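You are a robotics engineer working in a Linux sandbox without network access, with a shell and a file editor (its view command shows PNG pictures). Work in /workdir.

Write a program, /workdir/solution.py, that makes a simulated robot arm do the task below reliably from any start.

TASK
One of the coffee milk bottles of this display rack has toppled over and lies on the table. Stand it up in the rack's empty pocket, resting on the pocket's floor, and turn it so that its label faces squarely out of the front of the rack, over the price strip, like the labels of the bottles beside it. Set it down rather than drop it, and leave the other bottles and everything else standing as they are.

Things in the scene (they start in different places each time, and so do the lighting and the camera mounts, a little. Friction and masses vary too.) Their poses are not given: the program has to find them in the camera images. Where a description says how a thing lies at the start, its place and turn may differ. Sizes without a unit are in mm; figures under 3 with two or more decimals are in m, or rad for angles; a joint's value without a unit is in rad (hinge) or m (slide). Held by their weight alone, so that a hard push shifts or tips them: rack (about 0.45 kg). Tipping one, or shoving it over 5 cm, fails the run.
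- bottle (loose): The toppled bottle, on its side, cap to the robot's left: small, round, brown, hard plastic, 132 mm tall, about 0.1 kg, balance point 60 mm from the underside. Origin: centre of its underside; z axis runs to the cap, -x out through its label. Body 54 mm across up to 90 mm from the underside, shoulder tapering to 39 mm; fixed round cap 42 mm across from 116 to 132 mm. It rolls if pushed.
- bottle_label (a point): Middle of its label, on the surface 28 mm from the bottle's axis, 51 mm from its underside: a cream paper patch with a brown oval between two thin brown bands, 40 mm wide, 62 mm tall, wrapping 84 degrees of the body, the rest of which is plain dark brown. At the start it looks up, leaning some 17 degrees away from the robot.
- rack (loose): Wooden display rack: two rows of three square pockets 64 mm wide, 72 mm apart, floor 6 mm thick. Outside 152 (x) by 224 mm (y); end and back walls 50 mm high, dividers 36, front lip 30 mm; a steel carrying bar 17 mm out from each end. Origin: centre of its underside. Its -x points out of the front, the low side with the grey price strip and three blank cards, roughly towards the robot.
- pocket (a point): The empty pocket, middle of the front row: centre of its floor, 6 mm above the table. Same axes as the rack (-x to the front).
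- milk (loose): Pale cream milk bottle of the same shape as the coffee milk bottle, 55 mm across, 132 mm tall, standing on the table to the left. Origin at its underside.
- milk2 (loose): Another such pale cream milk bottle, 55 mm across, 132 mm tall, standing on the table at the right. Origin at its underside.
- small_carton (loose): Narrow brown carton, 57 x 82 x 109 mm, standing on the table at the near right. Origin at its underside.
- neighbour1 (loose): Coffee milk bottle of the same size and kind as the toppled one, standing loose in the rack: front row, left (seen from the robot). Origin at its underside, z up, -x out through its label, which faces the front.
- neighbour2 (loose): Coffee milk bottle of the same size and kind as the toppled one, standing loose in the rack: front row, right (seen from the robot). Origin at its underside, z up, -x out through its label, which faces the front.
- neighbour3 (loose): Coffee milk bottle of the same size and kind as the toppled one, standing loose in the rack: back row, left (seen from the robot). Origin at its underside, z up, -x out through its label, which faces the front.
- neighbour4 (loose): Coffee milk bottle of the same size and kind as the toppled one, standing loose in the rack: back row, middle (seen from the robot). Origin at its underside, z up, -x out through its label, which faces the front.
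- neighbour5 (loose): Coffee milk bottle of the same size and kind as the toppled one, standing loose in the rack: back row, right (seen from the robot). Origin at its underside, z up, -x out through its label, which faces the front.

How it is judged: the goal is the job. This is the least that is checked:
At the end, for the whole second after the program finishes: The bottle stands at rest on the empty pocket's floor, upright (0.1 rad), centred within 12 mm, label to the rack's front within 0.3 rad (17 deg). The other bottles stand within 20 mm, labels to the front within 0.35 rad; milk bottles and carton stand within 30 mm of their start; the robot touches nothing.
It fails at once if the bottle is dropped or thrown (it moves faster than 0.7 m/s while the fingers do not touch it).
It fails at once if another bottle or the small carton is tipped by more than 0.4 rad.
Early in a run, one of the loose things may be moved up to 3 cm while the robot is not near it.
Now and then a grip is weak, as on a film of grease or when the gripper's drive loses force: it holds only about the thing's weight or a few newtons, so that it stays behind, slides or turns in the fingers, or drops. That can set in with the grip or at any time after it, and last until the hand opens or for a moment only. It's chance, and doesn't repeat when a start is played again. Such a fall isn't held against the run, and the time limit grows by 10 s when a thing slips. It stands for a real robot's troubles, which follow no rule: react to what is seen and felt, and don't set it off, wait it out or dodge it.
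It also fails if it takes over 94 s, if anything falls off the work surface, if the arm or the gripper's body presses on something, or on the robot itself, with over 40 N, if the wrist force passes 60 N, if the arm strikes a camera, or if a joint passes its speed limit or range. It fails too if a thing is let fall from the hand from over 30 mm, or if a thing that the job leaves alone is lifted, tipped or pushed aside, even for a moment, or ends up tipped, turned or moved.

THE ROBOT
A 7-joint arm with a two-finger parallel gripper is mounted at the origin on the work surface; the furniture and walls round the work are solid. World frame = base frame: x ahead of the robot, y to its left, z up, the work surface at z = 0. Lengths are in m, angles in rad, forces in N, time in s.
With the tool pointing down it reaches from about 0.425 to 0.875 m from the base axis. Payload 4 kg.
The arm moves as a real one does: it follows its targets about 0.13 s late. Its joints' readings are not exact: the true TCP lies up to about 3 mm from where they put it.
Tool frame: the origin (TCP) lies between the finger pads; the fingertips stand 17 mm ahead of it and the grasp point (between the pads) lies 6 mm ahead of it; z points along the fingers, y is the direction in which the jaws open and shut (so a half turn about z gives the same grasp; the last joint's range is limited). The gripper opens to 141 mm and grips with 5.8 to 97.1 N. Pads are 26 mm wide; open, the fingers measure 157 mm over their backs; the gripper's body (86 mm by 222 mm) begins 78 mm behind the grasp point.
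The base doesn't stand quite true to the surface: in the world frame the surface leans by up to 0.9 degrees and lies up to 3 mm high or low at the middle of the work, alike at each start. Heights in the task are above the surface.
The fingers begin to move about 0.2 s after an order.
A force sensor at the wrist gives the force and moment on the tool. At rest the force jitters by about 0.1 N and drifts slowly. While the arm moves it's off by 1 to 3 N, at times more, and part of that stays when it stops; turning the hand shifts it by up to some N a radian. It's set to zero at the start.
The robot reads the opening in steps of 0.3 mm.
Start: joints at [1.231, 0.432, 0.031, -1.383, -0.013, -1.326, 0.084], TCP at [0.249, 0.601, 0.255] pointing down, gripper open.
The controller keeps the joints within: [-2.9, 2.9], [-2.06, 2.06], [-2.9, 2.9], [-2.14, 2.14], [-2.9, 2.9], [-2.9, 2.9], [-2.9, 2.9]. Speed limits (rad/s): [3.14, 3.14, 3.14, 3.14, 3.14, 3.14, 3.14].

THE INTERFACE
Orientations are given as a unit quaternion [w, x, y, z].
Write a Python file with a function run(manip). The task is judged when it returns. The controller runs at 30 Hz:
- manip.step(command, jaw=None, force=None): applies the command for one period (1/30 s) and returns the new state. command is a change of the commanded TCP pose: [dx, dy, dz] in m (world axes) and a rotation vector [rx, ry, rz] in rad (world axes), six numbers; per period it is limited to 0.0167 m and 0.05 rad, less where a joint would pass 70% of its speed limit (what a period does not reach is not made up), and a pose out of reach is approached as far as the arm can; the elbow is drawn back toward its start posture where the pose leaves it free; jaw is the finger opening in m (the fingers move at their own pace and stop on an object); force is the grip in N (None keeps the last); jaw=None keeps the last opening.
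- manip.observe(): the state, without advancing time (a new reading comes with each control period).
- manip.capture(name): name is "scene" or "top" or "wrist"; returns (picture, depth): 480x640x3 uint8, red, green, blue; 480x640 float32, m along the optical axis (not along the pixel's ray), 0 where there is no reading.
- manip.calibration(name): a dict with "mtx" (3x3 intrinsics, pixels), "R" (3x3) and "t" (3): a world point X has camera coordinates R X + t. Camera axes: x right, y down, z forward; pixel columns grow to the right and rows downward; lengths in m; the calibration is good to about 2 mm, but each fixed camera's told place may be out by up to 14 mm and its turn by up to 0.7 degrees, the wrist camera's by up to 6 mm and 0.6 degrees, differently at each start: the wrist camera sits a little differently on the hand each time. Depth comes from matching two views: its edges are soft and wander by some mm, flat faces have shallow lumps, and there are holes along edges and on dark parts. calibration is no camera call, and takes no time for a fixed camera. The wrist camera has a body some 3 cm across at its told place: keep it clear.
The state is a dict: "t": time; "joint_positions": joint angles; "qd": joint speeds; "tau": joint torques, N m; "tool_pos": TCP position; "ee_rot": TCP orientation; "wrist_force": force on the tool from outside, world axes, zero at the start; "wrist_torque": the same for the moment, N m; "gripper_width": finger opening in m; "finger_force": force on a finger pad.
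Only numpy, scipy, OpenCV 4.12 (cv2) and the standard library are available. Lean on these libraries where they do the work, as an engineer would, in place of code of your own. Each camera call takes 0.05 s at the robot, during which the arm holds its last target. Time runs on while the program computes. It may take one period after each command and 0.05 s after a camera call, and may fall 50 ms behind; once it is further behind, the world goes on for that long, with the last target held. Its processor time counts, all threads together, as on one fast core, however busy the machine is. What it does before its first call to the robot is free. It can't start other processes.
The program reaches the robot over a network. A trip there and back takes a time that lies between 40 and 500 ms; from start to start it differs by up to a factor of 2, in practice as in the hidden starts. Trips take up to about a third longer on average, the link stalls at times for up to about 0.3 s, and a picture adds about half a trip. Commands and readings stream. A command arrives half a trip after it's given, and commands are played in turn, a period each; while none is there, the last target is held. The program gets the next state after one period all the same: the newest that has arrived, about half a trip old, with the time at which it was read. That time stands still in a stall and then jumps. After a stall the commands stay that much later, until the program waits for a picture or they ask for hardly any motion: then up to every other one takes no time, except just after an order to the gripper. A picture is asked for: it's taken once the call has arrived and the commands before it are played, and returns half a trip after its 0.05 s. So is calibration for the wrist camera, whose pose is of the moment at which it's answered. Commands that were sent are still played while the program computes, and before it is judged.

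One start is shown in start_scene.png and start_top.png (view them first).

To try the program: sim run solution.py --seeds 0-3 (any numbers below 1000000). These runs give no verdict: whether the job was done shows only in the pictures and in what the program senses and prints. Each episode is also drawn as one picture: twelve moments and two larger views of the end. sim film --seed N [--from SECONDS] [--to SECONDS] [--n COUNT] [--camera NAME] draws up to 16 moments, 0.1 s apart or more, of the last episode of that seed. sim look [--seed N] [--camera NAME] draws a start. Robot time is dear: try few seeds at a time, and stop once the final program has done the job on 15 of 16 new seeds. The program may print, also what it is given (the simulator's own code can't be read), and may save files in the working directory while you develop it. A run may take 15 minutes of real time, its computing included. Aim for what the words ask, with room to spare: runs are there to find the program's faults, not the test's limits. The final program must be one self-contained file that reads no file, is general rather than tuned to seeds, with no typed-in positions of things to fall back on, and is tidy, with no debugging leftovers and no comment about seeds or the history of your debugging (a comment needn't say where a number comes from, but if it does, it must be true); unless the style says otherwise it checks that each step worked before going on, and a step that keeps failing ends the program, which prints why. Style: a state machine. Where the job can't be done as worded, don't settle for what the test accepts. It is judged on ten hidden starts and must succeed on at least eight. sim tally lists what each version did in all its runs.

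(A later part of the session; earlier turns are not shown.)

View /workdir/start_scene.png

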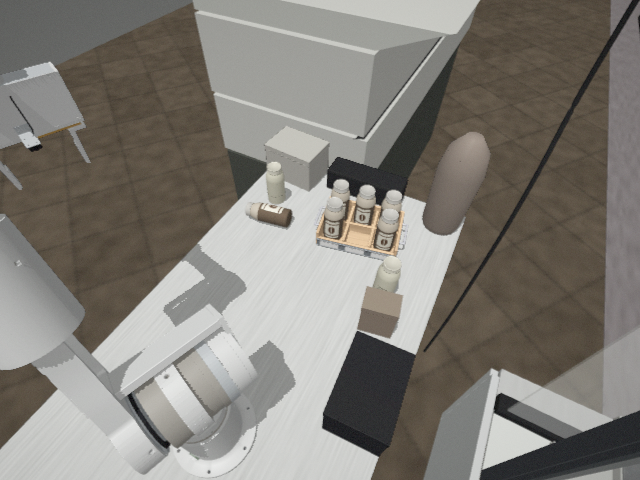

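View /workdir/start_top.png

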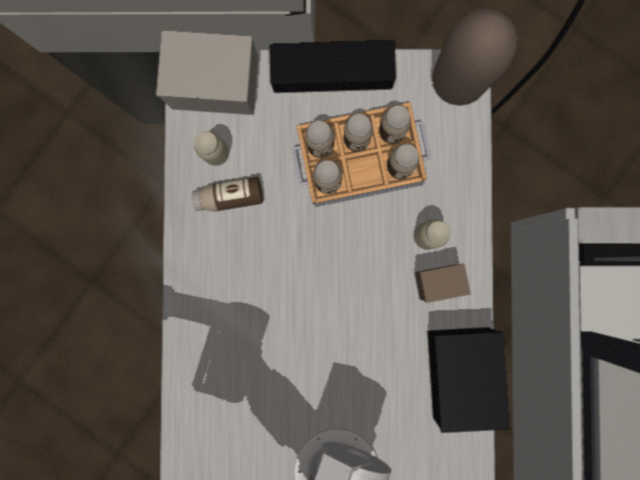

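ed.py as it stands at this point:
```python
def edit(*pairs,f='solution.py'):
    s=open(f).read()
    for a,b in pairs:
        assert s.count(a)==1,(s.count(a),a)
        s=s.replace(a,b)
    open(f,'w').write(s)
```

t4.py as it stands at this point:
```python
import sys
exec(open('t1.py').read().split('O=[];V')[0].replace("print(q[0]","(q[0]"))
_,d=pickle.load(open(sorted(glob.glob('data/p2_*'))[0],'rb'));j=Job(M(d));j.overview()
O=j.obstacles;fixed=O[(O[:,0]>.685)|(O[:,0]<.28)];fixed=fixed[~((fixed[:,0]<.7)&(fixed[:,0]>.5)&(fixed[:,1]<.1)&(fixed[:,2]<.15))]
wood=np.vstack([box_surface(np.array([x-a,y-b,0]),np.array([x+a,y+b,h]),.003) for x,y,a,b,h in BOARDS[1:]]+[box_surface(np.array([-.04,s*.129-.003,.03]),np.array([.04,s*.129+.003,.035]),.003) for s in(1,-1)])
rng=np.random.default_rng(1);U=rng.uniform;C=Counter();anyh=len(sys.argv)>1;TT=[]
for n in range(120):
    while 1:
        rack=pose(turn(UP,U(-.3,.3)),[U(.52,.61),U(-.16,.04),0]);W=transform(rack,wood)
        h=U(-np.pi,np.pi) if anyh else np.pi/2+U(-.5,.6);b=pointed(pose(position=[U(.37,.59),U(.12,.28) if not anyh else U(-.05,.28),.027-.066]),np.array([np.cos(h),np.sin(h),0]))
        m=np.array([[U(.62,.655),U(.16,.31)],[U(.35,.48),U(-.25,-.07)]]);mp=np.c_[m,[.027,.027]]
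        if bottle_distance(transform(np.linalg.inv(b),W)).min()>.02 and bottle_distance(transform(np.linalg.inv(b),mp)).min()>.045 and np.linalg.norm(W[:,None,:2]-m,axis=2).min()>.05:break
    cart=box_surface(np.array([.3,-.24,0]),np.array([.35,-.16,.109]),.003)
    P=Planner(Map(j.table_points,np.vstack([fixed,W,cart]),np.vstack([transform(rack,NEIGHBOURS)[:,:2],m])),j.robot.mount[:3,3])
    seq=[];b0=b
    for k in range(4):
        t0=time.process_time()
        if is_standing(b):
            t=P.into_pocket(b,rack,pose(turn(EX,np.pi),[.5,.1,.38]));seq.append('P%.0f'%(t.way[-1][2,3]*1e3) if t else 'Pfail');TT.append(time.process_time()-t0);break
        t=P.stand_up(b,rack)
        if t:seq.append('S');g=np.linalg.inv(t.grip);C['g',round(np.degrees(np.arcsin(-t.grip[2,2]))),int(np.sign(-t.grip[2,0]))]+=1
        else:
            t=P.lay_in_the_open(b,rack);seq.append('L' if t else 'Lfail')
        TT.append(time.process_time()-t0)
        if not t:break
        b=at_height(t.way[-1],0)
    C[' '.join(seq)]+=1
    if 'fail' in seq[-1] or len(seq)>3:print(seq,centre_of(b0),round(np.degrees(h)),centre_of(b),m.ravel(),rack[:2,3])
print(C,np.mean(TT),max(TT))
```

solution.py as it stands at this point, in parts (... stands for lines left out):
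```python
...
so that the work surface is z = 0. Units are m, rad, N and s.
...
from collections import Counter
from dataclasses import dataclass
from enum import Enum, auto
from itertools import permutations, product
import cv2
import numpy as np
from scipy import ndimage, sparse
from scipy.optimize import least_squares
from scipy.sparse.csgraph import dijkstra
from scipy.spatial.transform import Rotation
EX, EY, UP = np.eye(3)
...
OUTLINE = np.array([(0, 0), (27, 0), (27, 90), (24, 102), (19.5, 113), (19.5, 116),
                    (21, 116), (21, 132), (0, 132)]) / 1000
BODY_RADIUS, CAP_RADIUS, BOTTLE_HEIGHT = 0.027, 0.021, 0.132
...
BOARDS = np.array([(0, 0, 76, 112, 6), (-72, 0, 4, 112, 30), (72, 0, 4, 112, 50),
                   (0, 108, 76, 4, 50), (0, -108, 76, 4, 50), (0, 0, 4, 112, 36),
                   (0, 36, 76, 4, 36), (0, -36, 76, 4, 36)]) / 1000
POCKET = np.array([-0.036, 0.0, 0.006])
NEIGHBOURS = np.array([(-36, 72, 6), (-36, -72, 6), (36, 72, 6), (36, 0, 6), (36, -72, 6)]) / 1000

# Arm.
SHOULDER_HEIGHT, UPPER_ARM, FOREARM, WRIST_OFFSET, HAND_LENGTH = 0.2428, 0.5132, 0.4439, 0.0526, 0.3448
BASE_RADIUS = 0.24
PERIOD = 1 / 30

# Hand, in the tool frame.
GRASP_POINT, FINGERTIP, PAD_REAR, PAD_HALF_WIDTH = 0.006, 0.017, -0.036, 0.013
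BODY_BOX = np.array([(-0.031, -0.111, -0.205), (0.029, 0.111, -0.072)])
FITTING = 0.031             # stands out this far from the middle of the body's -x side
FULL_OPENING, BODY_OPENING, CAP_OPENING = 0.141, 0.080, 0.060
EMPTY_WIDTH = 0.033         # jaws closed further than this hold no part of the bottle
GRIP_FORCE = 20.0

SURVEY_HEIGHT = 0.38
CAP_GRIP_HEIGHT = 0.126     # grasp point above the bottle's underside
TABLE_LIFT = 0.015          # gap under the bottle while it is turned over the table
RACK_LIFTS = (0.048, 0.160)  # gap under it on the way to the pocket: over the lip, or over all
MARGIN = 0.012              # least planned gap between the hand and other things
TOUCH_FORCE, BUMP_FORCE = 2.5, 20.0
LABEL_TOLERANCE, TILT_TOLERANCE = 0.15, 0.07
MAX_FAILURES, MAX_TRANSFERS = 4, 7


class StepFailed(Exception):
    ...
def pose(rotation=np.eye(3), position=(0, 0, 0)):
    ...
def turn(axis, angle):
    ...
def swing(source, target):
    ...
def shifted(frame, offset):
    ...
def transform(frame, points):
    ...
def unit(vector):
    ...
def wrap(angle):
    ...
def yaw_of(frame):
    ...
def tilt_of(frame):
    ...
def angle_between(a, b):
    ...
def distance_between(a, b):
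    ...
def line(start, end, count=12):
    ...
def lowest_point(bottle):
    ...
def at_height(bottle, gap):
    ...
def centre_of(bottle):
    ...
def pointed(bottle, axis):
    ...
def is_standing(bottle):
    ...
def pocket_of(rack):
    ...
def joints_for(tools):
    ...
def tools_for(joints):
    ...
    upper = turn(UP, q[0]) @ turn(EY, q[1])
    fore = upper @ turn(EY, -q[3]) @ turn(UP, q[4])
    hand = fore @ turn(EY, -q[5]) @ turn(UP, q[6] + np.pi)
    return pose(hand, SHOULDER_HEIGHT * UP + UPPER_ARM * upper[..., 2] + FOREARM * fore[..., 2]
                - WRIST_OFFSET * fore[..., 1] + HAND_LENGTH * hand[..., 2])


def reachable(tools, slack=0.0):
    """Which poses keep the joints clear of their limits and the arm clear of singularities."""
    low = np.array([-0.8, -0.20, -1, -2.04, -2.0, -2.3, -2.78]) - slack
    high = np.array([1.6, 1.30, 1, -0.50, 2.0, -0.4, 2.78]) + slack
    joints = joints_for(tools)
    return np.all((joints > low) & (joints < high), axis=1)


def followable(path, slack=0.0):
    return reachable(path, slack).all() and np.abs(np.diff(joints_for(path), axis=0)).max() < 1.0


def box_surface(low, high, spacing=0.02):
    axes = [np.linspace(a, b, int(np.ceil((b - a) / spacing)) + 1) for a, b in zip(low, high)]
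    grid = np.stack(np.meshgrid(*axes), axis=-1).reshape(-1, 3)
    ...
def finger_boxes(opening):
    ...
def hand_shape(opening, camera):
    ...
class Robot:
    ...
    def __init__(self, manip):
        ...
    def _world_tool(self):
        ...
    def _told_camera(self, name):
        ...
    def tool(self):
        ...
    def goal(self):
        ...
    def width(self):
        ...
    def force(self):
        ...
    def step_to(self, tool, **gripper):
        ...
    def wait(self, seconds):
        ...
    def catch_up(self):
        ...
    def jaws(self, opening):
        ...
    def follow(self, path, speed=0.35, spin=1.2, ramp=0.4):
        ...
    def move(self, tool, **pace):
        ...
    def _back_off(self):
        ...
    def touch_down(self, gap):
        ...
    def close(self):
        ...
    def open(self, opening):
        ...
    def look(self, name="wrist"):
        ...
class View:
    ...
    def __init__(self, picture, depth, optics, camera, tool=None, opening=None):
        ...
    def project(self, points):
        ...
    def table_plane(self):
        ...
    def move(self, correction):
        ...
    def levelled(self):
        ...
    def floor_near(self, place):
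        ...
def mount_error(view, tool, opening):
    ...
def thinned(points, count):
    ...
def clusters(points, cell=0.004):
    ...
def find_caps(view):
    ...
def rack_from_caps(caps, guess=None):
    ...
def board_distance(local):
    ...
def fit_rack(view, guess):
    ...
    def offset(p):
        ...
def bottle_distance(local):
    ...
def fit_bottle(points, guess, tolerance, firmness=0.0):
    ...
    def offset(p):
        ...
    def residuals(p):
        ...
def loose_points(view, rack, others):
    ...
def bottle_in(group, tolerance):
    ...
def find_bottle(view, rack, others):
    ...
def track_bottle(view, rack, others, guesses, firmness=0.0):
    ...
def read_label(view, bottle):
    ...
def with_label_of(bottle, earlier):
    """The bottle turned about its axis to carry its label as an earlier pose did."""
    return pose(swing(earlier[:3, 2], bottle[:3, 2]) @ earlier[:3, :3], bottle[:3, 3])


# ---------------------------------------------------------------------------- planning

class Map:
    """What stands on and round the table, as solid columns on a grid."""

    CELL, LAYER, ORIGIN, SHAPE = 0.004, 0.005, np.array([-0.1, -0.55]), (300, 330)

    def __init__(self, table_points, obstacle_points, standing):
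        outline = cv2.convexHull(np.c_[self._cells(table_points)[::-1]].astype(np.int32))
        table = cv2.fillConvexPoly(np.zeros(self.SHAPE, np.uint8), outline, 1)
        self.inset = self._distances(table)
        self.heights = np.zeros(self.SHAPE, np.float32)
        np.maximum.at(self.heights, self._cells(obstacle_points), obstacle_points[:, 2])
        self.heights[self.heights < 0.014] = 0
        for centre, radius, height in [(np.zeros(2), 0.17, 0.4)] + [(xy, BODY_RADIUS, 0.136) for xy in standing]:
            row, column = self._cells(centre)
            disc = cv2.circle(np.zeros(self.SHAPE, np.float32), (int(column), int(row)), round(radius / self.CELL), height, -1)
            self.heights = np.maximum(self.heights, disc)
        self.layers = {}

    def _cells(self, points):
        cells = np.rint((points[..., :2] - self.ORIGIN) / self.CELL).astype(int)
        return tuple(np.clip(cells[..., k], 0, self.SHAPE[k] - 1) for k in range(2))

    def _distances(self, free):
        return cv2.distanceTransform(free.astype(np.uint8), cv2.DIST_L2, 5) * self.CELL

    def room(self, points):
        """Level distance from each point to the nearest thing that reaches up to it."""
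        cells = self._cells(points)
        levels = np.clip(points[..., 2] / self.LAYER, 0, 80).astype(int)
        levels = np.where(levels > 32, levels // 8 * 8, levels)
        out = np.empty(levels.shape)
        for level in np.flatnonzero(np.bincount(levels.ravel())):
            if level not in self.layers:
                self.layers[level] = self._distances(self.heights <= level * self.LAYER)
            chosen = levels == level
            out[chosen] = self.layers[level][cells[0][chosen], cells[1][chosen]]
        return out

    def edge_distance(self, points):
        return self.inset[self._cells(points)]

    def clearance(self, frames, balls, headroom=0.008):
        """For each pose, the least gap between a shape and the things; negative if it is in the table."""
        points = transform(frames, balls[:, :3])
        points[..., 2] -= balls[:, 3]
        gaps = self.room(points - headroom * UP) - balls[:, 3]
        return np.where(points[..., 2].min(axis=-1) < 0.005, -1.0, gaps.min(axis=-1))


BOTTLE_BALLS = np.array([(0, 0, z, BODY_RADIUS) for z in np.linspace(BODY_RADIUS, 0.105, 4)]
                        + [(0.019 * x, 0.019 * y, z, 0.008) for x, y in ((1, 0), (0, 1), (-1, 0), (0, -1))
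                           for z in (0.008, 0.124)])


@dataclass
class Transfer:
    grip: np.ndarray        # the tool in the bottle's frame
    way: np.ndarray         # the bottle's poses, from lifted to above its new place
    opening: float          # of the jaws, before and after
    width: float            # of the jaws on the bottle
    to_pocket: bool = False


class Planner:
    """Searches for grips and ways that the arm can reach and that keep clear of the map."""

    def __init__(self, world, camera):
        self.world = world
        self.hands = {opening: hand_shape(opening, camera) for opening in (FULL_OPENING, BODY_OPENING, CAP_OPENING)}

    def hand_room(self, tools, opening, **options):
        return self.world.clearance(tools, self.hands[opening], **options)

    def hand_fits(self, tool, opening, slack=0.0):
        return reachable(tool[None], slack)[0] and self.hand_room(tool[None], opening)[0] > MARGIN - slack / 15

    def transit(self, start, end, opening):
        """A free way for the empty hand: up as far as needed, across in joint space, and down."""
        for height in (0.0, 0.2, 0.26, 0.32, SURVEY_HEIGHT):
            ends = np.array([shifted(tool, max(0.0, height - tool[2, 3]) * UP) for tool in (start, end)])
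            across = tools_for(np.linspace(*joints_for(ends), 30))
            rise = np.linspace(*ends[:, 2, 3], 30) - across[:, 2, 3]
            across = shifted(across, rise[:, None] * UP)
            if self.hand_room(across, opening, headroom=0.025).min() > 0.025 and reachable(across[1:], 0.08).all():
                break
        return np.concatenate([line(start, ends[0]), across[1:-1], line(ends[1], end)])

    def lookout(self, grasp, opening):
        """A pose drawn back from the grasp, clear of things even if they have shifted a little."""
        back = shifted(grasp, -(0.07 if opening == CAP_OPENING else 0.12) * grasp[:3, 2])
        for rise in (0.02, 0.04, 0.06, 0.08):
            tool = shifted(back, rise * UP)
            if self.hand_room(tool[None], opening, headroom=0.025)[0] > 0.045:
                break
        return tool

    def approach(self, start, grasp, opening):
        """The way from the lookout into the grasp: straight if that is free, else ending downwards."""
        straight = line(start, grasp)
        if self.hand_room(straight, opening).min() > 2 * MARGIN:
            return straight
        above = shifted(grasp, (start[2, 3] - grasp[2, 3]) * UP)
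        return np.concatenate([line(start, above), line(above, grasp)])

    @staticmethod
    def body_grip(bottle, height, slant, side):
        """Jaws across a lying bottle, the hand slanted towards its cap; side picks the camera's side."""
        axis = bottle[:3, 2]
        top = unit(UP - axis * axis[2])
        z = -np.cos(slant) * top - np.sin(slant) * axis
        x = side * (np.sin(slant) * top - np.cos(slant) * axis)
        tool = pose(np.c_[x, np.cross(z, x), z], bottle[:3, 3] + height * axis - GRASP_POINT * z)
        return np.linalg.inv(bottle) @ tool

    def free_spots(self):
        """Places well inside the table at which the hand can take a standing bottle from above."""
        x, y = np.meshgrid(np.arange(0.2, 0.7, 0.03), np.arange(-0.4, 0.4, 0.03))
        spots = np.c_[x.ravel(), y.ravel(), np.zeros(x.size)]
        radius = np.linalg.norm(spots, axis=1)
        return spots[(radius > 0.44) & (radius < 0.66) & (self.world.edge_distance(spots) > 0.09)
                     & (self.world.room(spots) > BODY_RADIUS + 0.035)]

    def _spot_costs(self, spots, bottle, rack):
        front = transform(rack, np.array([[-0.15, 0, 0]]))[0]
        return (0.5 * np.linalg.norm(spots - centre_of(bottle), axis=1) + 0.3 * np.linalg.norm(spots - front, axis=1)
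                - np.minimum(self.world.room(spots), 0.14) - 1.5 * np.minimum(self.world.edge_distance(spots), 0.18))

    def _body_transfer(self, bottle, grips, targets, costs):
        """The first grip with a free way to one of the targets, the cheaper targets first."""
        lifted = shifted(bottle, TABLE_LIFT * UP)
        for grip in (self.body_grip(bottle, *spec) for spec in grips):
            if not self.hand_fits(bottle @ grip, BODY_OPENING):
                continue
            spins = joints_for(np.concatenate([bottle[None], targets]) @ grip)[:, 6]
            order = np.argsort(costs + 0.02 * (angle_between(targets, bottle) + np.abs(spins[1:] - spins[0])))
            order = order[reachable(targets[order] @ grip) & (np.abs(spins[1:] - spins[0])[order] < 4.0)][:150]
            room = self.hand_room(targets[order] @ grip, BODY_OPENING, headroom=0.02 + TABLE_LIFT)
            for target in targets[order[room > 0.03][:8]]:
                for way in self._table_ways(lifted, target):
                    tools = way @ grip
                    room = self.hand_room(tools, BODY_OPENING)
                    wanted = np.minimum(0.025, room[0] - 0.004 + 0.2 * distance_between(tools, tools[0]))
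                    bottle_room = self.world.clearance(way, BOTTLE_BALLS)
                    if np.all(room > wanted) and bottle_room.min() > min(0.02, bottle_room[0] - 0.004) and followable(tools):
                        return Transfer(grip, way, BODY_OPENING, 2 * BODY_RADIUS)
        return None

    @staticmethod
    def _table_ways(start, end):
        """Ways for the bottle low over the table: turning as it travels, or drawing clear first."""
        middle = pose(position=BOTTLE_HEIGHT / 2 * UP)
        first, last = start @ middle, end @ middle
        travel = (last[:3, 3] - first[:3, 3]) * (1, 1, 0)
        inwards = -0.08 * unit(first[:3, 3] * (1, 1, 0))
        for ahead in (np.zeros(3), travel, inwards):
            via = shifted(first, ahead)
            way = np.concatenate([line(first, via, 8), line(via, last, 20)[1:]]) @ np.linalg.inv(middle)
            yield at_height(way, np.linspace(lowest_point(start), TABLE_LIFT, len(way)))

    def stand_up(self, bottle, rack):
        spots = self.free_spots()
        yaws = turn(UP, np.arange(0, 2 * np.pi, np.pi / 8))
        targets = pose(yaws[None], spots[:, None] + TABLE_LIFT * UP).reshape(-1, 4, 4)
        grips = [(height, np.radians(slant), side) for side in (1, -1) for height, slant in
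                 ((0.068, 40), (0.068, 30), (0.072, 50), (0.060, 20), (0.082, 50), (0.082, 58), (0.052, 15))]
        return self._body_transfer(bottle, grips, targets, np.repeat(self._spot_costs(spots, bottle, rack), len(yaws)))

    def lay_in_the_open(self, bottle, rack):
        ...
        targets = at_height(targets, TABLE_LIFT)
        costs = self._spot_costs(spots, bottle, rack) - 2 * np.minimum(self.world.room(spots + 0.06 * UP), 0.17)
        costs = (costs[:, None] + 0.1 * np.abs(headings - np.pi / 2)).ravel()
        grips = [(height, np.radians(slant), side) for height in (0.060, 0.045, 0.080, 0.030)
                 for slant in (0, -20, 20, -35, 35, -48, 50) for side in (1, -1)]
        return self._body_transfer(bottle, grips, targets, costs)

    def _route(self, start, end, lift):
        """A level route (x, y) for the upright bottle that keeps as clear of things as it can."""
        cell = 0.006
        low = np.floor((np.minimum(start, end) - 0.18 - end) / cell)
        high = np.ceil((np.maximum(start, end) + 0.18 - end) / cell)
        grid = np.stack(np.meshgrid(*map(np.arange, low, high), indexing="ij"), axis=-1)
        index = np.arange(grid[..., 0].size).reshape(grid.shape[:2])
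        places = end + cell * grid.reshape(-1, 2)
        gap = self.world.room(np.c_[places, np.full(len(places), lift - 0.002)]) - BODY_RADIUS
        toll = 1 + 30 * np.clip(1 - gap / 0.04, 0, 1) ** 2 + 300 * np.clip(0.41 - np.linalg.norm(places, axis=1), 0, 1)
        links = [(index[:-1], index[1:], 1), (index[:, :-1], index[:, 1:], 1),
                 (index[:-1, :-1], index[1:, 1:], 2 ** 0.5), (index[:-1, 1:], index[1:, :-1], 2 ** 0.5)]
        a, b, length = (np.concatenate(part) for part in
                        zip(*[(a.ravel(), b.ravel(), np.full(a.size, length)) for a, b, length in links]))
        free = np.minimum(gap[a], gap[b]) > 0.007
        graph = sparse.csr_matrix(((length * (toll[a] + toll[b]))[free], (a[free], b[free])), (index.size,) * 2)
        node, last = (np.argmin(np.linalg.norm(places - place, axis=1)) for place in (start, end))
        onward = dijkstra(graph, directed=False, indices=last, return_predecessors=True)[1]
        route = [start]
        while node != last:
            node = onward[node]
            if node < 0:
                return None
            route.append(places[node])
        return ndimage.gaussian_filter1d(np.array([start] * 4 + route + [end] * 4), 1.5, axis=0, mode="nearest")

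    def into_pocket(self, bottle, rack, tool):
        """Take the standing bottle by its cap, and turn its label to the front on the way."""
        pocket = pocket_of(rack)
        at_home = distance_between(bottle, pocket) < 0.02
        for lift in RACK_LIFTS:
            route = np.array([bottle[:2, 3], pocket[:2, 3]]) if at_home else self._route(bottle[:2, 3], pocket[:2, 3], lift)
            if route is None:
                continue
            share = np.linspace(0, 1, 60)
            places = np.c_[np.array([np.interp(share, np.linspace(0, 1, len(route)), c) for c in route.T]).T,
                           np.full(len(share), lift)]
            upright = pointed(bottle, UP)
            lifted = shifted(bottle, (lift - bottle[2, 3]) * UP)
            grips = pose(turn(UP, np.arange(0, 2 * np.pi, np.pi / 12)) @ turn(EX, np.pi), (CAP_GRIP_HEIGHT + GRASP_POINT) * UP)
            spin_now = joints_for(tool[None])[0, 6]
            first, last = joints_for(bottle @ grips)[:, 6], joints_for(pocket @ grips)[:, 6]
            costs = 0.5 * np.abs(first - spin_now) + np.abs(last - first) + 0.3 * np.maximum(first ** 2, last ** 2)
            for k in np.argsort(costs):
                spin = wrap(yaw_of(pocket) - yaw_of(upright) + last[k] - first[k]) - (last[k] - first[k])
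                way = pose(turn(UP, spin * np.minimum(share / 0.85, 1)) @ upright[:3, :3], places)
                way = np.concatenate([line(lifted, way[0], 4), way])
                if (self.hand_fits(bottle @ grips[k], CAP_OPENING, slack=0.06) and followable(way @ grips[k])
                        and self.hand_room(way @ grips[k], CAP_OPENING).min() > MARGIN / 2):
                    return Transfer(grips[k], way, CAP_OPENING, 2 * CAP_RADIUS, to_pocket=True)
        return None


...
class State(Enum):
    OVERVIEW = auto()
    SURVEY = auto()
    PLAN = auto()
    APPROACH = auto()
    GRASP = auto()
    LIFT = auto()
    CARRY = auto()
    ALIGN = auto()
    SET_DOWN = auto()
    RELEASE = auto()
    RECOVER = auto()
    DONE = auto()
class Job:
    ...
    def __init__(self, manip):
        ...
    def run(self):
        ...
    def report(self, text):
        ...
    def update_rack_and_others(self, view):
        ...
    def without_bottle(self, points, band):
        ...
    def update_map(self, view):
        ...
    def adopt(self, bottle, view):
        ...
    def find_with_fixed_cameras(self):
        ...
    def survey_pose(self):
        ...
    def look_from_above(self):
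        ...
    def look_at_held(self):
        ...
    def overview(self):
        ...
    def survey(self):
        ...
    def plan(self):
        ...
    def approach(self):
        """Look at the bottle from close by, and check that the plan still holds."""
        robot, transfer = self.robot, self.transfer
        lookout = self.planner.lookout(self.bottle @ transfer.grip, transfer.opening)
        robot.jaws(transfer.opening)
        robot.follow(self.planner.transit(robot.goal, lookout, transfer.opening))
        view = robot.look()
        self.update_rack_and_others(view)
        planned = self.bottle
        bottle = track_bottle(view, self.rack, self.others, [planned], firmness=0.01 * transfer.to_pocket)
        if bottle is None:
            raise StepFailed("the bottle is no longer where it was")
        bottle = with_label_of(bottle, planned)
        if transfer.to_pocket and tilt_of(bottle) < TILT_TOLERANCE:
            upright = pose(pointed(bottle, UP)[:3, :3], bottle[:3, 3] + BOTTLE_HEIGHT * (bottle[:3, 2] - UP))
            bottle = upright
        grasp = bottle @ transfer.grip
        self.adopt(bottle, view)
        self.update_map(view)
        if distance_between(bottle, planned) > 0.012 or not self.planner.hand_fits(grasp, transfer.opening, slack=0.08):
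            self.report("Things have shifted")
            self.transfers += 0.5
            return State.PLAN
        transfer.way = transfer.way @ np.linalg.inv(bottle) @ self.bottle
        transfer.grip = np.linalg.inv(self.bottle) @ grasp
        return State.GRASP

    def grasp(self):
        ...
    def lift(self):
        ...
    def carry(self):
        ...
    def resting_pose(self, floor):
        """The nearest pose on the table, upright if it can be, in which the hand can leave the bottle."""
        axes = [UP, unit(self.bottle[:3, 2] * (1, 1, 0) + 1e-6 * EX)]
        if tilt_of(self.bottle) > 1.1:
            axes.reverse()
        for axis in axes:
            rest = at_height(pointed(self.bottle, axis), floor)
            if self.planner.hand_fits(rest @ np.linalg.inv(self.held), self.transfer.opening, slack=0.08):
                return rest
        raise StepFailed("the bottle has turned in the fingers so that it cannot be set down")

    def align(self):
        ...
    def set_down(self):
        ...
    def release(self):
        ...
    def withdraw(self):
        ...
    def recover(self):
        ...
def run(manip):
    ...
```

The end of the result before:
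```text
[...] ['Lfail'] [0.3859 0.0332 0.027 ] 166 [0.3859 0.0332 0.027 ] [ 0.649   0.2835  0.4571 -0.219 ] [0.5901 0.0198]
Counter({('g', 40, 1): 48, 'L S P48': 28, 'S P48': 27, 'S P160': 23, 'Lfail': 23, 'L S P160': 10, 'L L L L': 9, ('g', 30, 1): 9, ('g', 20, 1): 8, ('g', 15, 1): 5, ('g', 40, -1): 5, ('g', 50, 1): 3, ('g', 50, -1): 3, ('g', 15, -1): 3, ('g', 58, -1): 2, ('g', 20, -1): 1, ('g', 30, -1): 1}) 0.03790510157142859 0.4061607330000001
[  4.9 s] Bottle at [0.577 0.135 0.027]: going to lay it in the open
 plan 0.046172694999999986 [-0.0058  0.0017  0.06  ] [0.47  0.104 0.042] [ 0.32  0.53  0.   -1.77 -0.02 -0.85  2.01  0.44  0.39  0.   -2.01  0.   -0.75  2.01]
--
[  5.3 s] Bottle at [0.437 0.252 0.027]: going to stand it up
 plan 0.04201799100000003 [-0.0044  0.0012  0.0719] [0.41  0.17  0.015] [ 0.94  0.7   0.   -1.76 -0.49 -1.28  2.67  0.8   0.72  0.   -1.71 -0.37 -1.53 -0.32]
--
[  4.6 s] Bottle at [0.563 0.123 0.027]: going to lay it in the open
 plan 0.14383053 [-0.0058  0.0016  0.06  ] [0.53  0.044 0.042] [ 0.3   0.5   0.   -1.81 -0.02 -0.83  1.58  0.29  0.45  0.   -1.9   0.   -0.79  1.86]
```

```bash
cd /workdir; python3 - <<'E'
from ed import edit
s=open('solution.py').read()
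def cut(a,b):return s[s.index(a):s.index(b)]
edit(
(cut("def reachable","def followable"),'''def reachable(tools):
    """Which poses keep the joints clear of their limits and the arm clear of singularities."""
    joints = joints_for(tools)
    return np.all((joints > JOINT_RANGE[0]) & (joints < JOINT_RANGE[1]), axis=1)


'''),
('''def followable(path, slack=0.0):
    return reachable(path, slack).all()''','''def followable(path):
    return reachable(path).all()'''),
("BASE_RADIUS = 0.24\n","JOINT_RANGE = np.array([(-0.8, -0.2, -1, -2.10, -2.0, -2.3, -2.8), (1.6, 1.3, 1, -0.5, 2.0, -0.4, 2.8)])\nBASE_RADIUS = 0.24\n"),
("0.141, 0.080, 0.060","0.141, 0.074, 0.060"),
(cut("    def hand_fits","    def transit"),'''    def hand_fits(self, tools, opening, margin=MARGIN):
        return reachable(tools) & (self.hand_room(tools, opening) > margin)

'''),
("reachable(across[1:], 0.08).all()","reachable(across[1:-1]).all()"),
(cut("    def body_grip","    def free_spots"),'''    def body_grip(bottle, height, slant, roll, side):
        """Jaws across a lying bottle, the hand slanted towards its cap and rolled about its axis.

        Side picks the side for the camera. A rolled grip is shallower, to keep the lower finger off the table.
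        """
        slant, roll = np.radians([slant, roll])
        axis = bottle[:3, 2]
        top = turn(axis, roll) @ unit(UP - axis * axis[2])
        z = -np.cos(slant) * top - np.sin(slant) * axis
        x = side * (np.sin(slant) * top - np.cos(slant) * axis)
        depth = (FINGERTIP - GRASP_POINT) * np.cos(slant) + PAD_HALF_WIDTH * abs(np.sin(slant))
        place = bottle[:3, 3] + height * axis + (depth - 0.008 if roll else 0.0) * top
        return np.linalg.inv(bottle) @ pose(np.c_[x, np.cross(z, x), z], place - GRASP_POINT * z)

'''),
(cut("    def _body_transfer","    @staticmethod\n    def _table_ways"),'''    def _body_transfers(self, bottle, grips, targets, costs):
        """Transfers with a free way, in the order of the grips and then of the targets' costs."""
        if len(targets) == 0:
            return
        lifted = shifted(bottle, TABLE_LIFT * UP)
        grips = np.array([self.body_grip(bottle, *spec) for spec in grips])
        for grip in grips[self.hand_fits(bottle @ grips, BODY_OPENING)][:12]:
            spins = np.abs(joints_for(targets @ grip)[:, 6] - joints_for(bottle[None] @ grip)[0, 6])
            order = np.argsort(costs + 0.02 * (angle_between(targets, bottle) + spins))
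            order = order[reachable(targets[order] @ grip) & (spins[order] < 4.0)][:150]
            room = self.hand_room(targets[order] @ grip, BODY_OPENING, headroom=0.015 + TABLE_LIFT)
            for target in targets[order[room > 0.03][:8]]:
                for way in self._table_ways(lifted, target):
                    if self._is_free(way, grip):
                        yield Transfer(grip, way, BODY_OPENING, 2 * BODY_RADIUS)
                        break

    def _is_free(self, way, grip):
        """Hand and bottle keep well clear of things, or at least draw away from what they start near."""
        tools = way @ grip
        if not followable(tools):
            return False
        drawn = 0.1 * distance_between(tools, tools[0]) - 0.004
        rooms = self.hand_room(tools, BODY_OPENING), self.world.clearance(way, BOTTLE_BALLS)
        return all(np.all(room > np.minimum(0.02, room[0] + drawn)) for room in rooms)

'''),
('''        for ahead in (np.zeros(3), travel, inwards):''','''        for ahead in (np.zeros(3), travel, inwards, -inwards):'''),
(cut("        grips = [(height, np.radians(slant), side) for side","    def _route"),'''        grips = [(height, slant, roll, side) for roll in (0, -15, 15) for side in (1, -1) for height, slant in
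                 ((0.068, 40), (0.068, 30), (0.072, 50), (0.060, 20), (0.082, 50), (0.082, 58), (0.052, 15))]
        costs = np.repeat(self._spot_costs(spots, bottle, rack), len(yaws))
        return next(self._body_transfers(bottle, grips, targets, costs), None)

    def lay_in_the_open(self, bottle, rack):
        """Move a lying bottle to an open spot, best with its cap to the left, where it can be stood up."""
        spots = self.free_spots()
        flat = pointed(bottle, unit(bottle[:3, 2] * (1, 1, 0)))
        headings = np.radians(np.arange(-90, 180, 22.5))
        rotations = turn(UP, headings - np.arctan2(flat[1, 2], flat[0, 2])) @ flat[:3, :3]
        targets = pose(rotations[None], spots[:, None] - rotations[:, :, 2] * BOTTLE_HEIGHT / 2).reshape(-1, 4, 4)
        targets = at_height(targets, TABLE_LIFT)
        costs = self._spot_costs(spots, bottle, rack) - 2 * np.minimum(self.world.room(spots + 0.06 * UP), 0.17)
        costs = (costs[:, None] + 0.12 * np.abs(headings - np.radians(80))).ravel()
        usual = self.body_grip(at_height(targets[0], 0), 0.068, 40, 0, 1) if len(targets) else np.eye(4)
        costs += 0.2 * ~self.hand_fits(at_height(targets, 0) @ usual, BODY_OPENING, margin=2 * MARGIN)
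        grips = [(height, slant, roll, side) for roll in (0, -15, 15) for height in (0.060, 0.045, 0.080, 0.030)
                 for slant in (0, -20, 20, -35, 35, -48, 50) for side in (1, -1)]
        return next(self._body_transfers(bottle, grips, targets, costs), None)

'''),
("300 * np.clip(0.41 - np.linalg.norm(places, axis=1), 0, 1)","3000 * np.clip(0.41 - np.linalg.norm(places, axis=1), 0, 1)"),
("RACK_LIFTS = (0.048, 0.160)  # gap under it on the way to the pocket: over the lip, or over all","RACK_LIFTS = (0.048, 0.064, 0.160)  # on the way to the pocket: over its lip, the walls or everything"),
('''                if (self.hand_fits(bottle @ grips[k], CAP_OPENING, slack=0.06) and followable(way @ grips[k])
                        and self.hand_room(way @ grips[k], CAP_OPENING).min() > MARGIN / 2):
''','''                tools = np.concatenate([bottle[None], way]) @ grips[k]
                if followable(tools) and self.hand_room(tools, CAP_OPENING).min() > MARGIN / 2:
'''),
("for k in np.argsort(costs):","for k in np.argsort(costs)[:16]:"),
("not self.planner.hand_fits(grasp, transfer.opening, slack=0.08)","self.planner.hand_room(grasp[None], transfer.opening)[0] < MARGIN / 3"),
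("self.planner.hand_fits(rest @ np.linalg.inv(self.held), self.transfer.opening, slack=0.08)","self.planner.hand_fits(rest[None] @ np.linalg.inv(self.held), self.transfer.opening, margin=MARGIN / 3)[0]"),
)
E
sed -i 's/if bottle_distance(transform(np.linalg.inv(b),W))/if np.hypot(*centre_of(b)[:2])>(.39 if anyh else .43) and bottle_distance(transform(np.linalg.inv(b),W))/' t4.py
export OMP_NUM_THREADS=1 OPENBLAS_NUM_THREADS=1; python3 t4.py; python3 t4.py any; python3 t1.py | grep -A1 going
```

```text
['Lfail'] [0.5799 0.2474 0.027 ] 122 [0.5799 0.2474 0.027 ] [ 0.6435  0.2868  0.472  -0.2459] [ 0.5683 -0.0698]
['Lfail'] [0.5701 0.2559 0.027 ] 120 [0.5701 0.2559 0.027 ] [ 0.6299  0.3039  0.376  -0.1777] [ 0.5345 -0.0426]
Counter({'S P48': 100, ('g', 40, 1): 84, 'L S P48': 14, ('g', 40, -1): 11, ('g', 20, -1): 5, ('g', 50, 1): 4, ('g', 58, -1): 4, ('g', 30, -1): 4, ('g', 30, 1): 4, 'S P64': 3, 'Lfail': 2, ('g', 15, -1): 1, 'S P160': 1, ('g', 58, 1): 1}) 0.042431558976190394 0.31197345999999904
['Lfail'] [0.4528 0.1097 0.027 ] 7 [0.4528 0.1097 0.027 ] [ 0.6436  0.2789  0.3567 -0.1813] [ 0.5323 -0.0779]
['Lfail'] [ 0.4057 -0.0164  0.027 ] -174 [ 0.4057 -0.0164  0.027 ] [ 0.6324  0.2134  0.4474 -0.1187] [ 0.5875 -0.0038]
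['Lfail'] [0.5079 0.0523 0.027 ] -163 [0.5079 0.0523 0.027 ] [ 0.6393  0.1983  0.4397 -0.2274] [ 0.6057 -0.1236]
['Lfail'] [ 0.426  -0.0175  0.027 ] 96 [ 0.426  -0.0175  0.027 ] [ 0.621   0.2382  0.4481 -0.2265] [0.5647 0.0334]
['Lfail'] [ 0.4135 -0.0381  0.027 ] -85 [ 0.4135 -0.0381  0.027 ] [ 0.6203  0.215   0.3752 -0.1593] [0.5922 0.013 ]
['Lfail'] [ 0.439  -0.0408  0.027 ] -86 [ 0.439  -0.0408  0.027 ] [ 0.6233  0.2095  0.3623 -0.246 ] [0.5803 0.005 ]
['Lfail'] [ 0.3957 -0.0499  0.027 ] -48 [ 0.3957 -0.0499  0.027 ] [ 0.6492  0.284   0.3669 -0.2005] [ 0.5562 -0.0345]
Counter({'S P48': 82, ('g', 40, 1): 55, 'L S P48': 27, ('g', 15, 1): 13, ('g', 30, 1): 11, ('g', 20, 1): 11, ('g', 40, -1): 8, 'Lfail': 7, ('g', 15, -1): 5, ('g', 50, 1): 4, ('g', 20, -1): 3, 'S P64': 2, ('g', 50, -1): 2, 'L S P160': 1, ('g', 30, -1): 1, 'S P160': 1}) 0.0378556179885058 0.25422242500000003
[  4.9 s] Bottle at [0.577 0.135 0.027]: going to stand it up
 plan 0.1320072120000001 [-0.0113  0.0069  0.071 ] [0.5   0.14  0.015] [ 0.63  0.62  0.   -1.82 -0.67 -1.02 -0.31  0.86  0.75  0.   -1.84 -0.79 -1.41  2.7 ]
--
[  5.3 s] Bottle at [0.437 0.252 0.027]: going to stand it up
 plan 0.041889131999999885 [-0.0044  0.0012  0.0719] [0.41  0.17  0.015] [ 0.94  0.7   0.   -1.76 -0.49 -1.28  2.67  0.8   0.72  0.   -1.71 -0.37 -1.53 -0.32]
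--
[  4.6 s] Bottle at [0.563 0.123 0.027]: going to lay it in the open
 plan 0.19758336200000004 [-0.0058  0.0016  0.06  ] [0.47  0.044 0.042] [ 0.3   0.5   0.   -1.81 -0.02 -0.83  1.58  0.33  0.36  0.   -2.05 -0.   -0.73  1.9 ]
--
[  5.1 s] Bottle at [0.395 0.277 0.026]: going to stand it up
 plan 0.5077810710000001 [ 0.0005 -0.0031  0.0871] [0.53  0.17  0.015] [ 1.1   0.89  0.   -1.61 -0.52 -1.57 -0.35  0.06  0.36  0.   -1.95  0.78 -0.81 -1.81]
```

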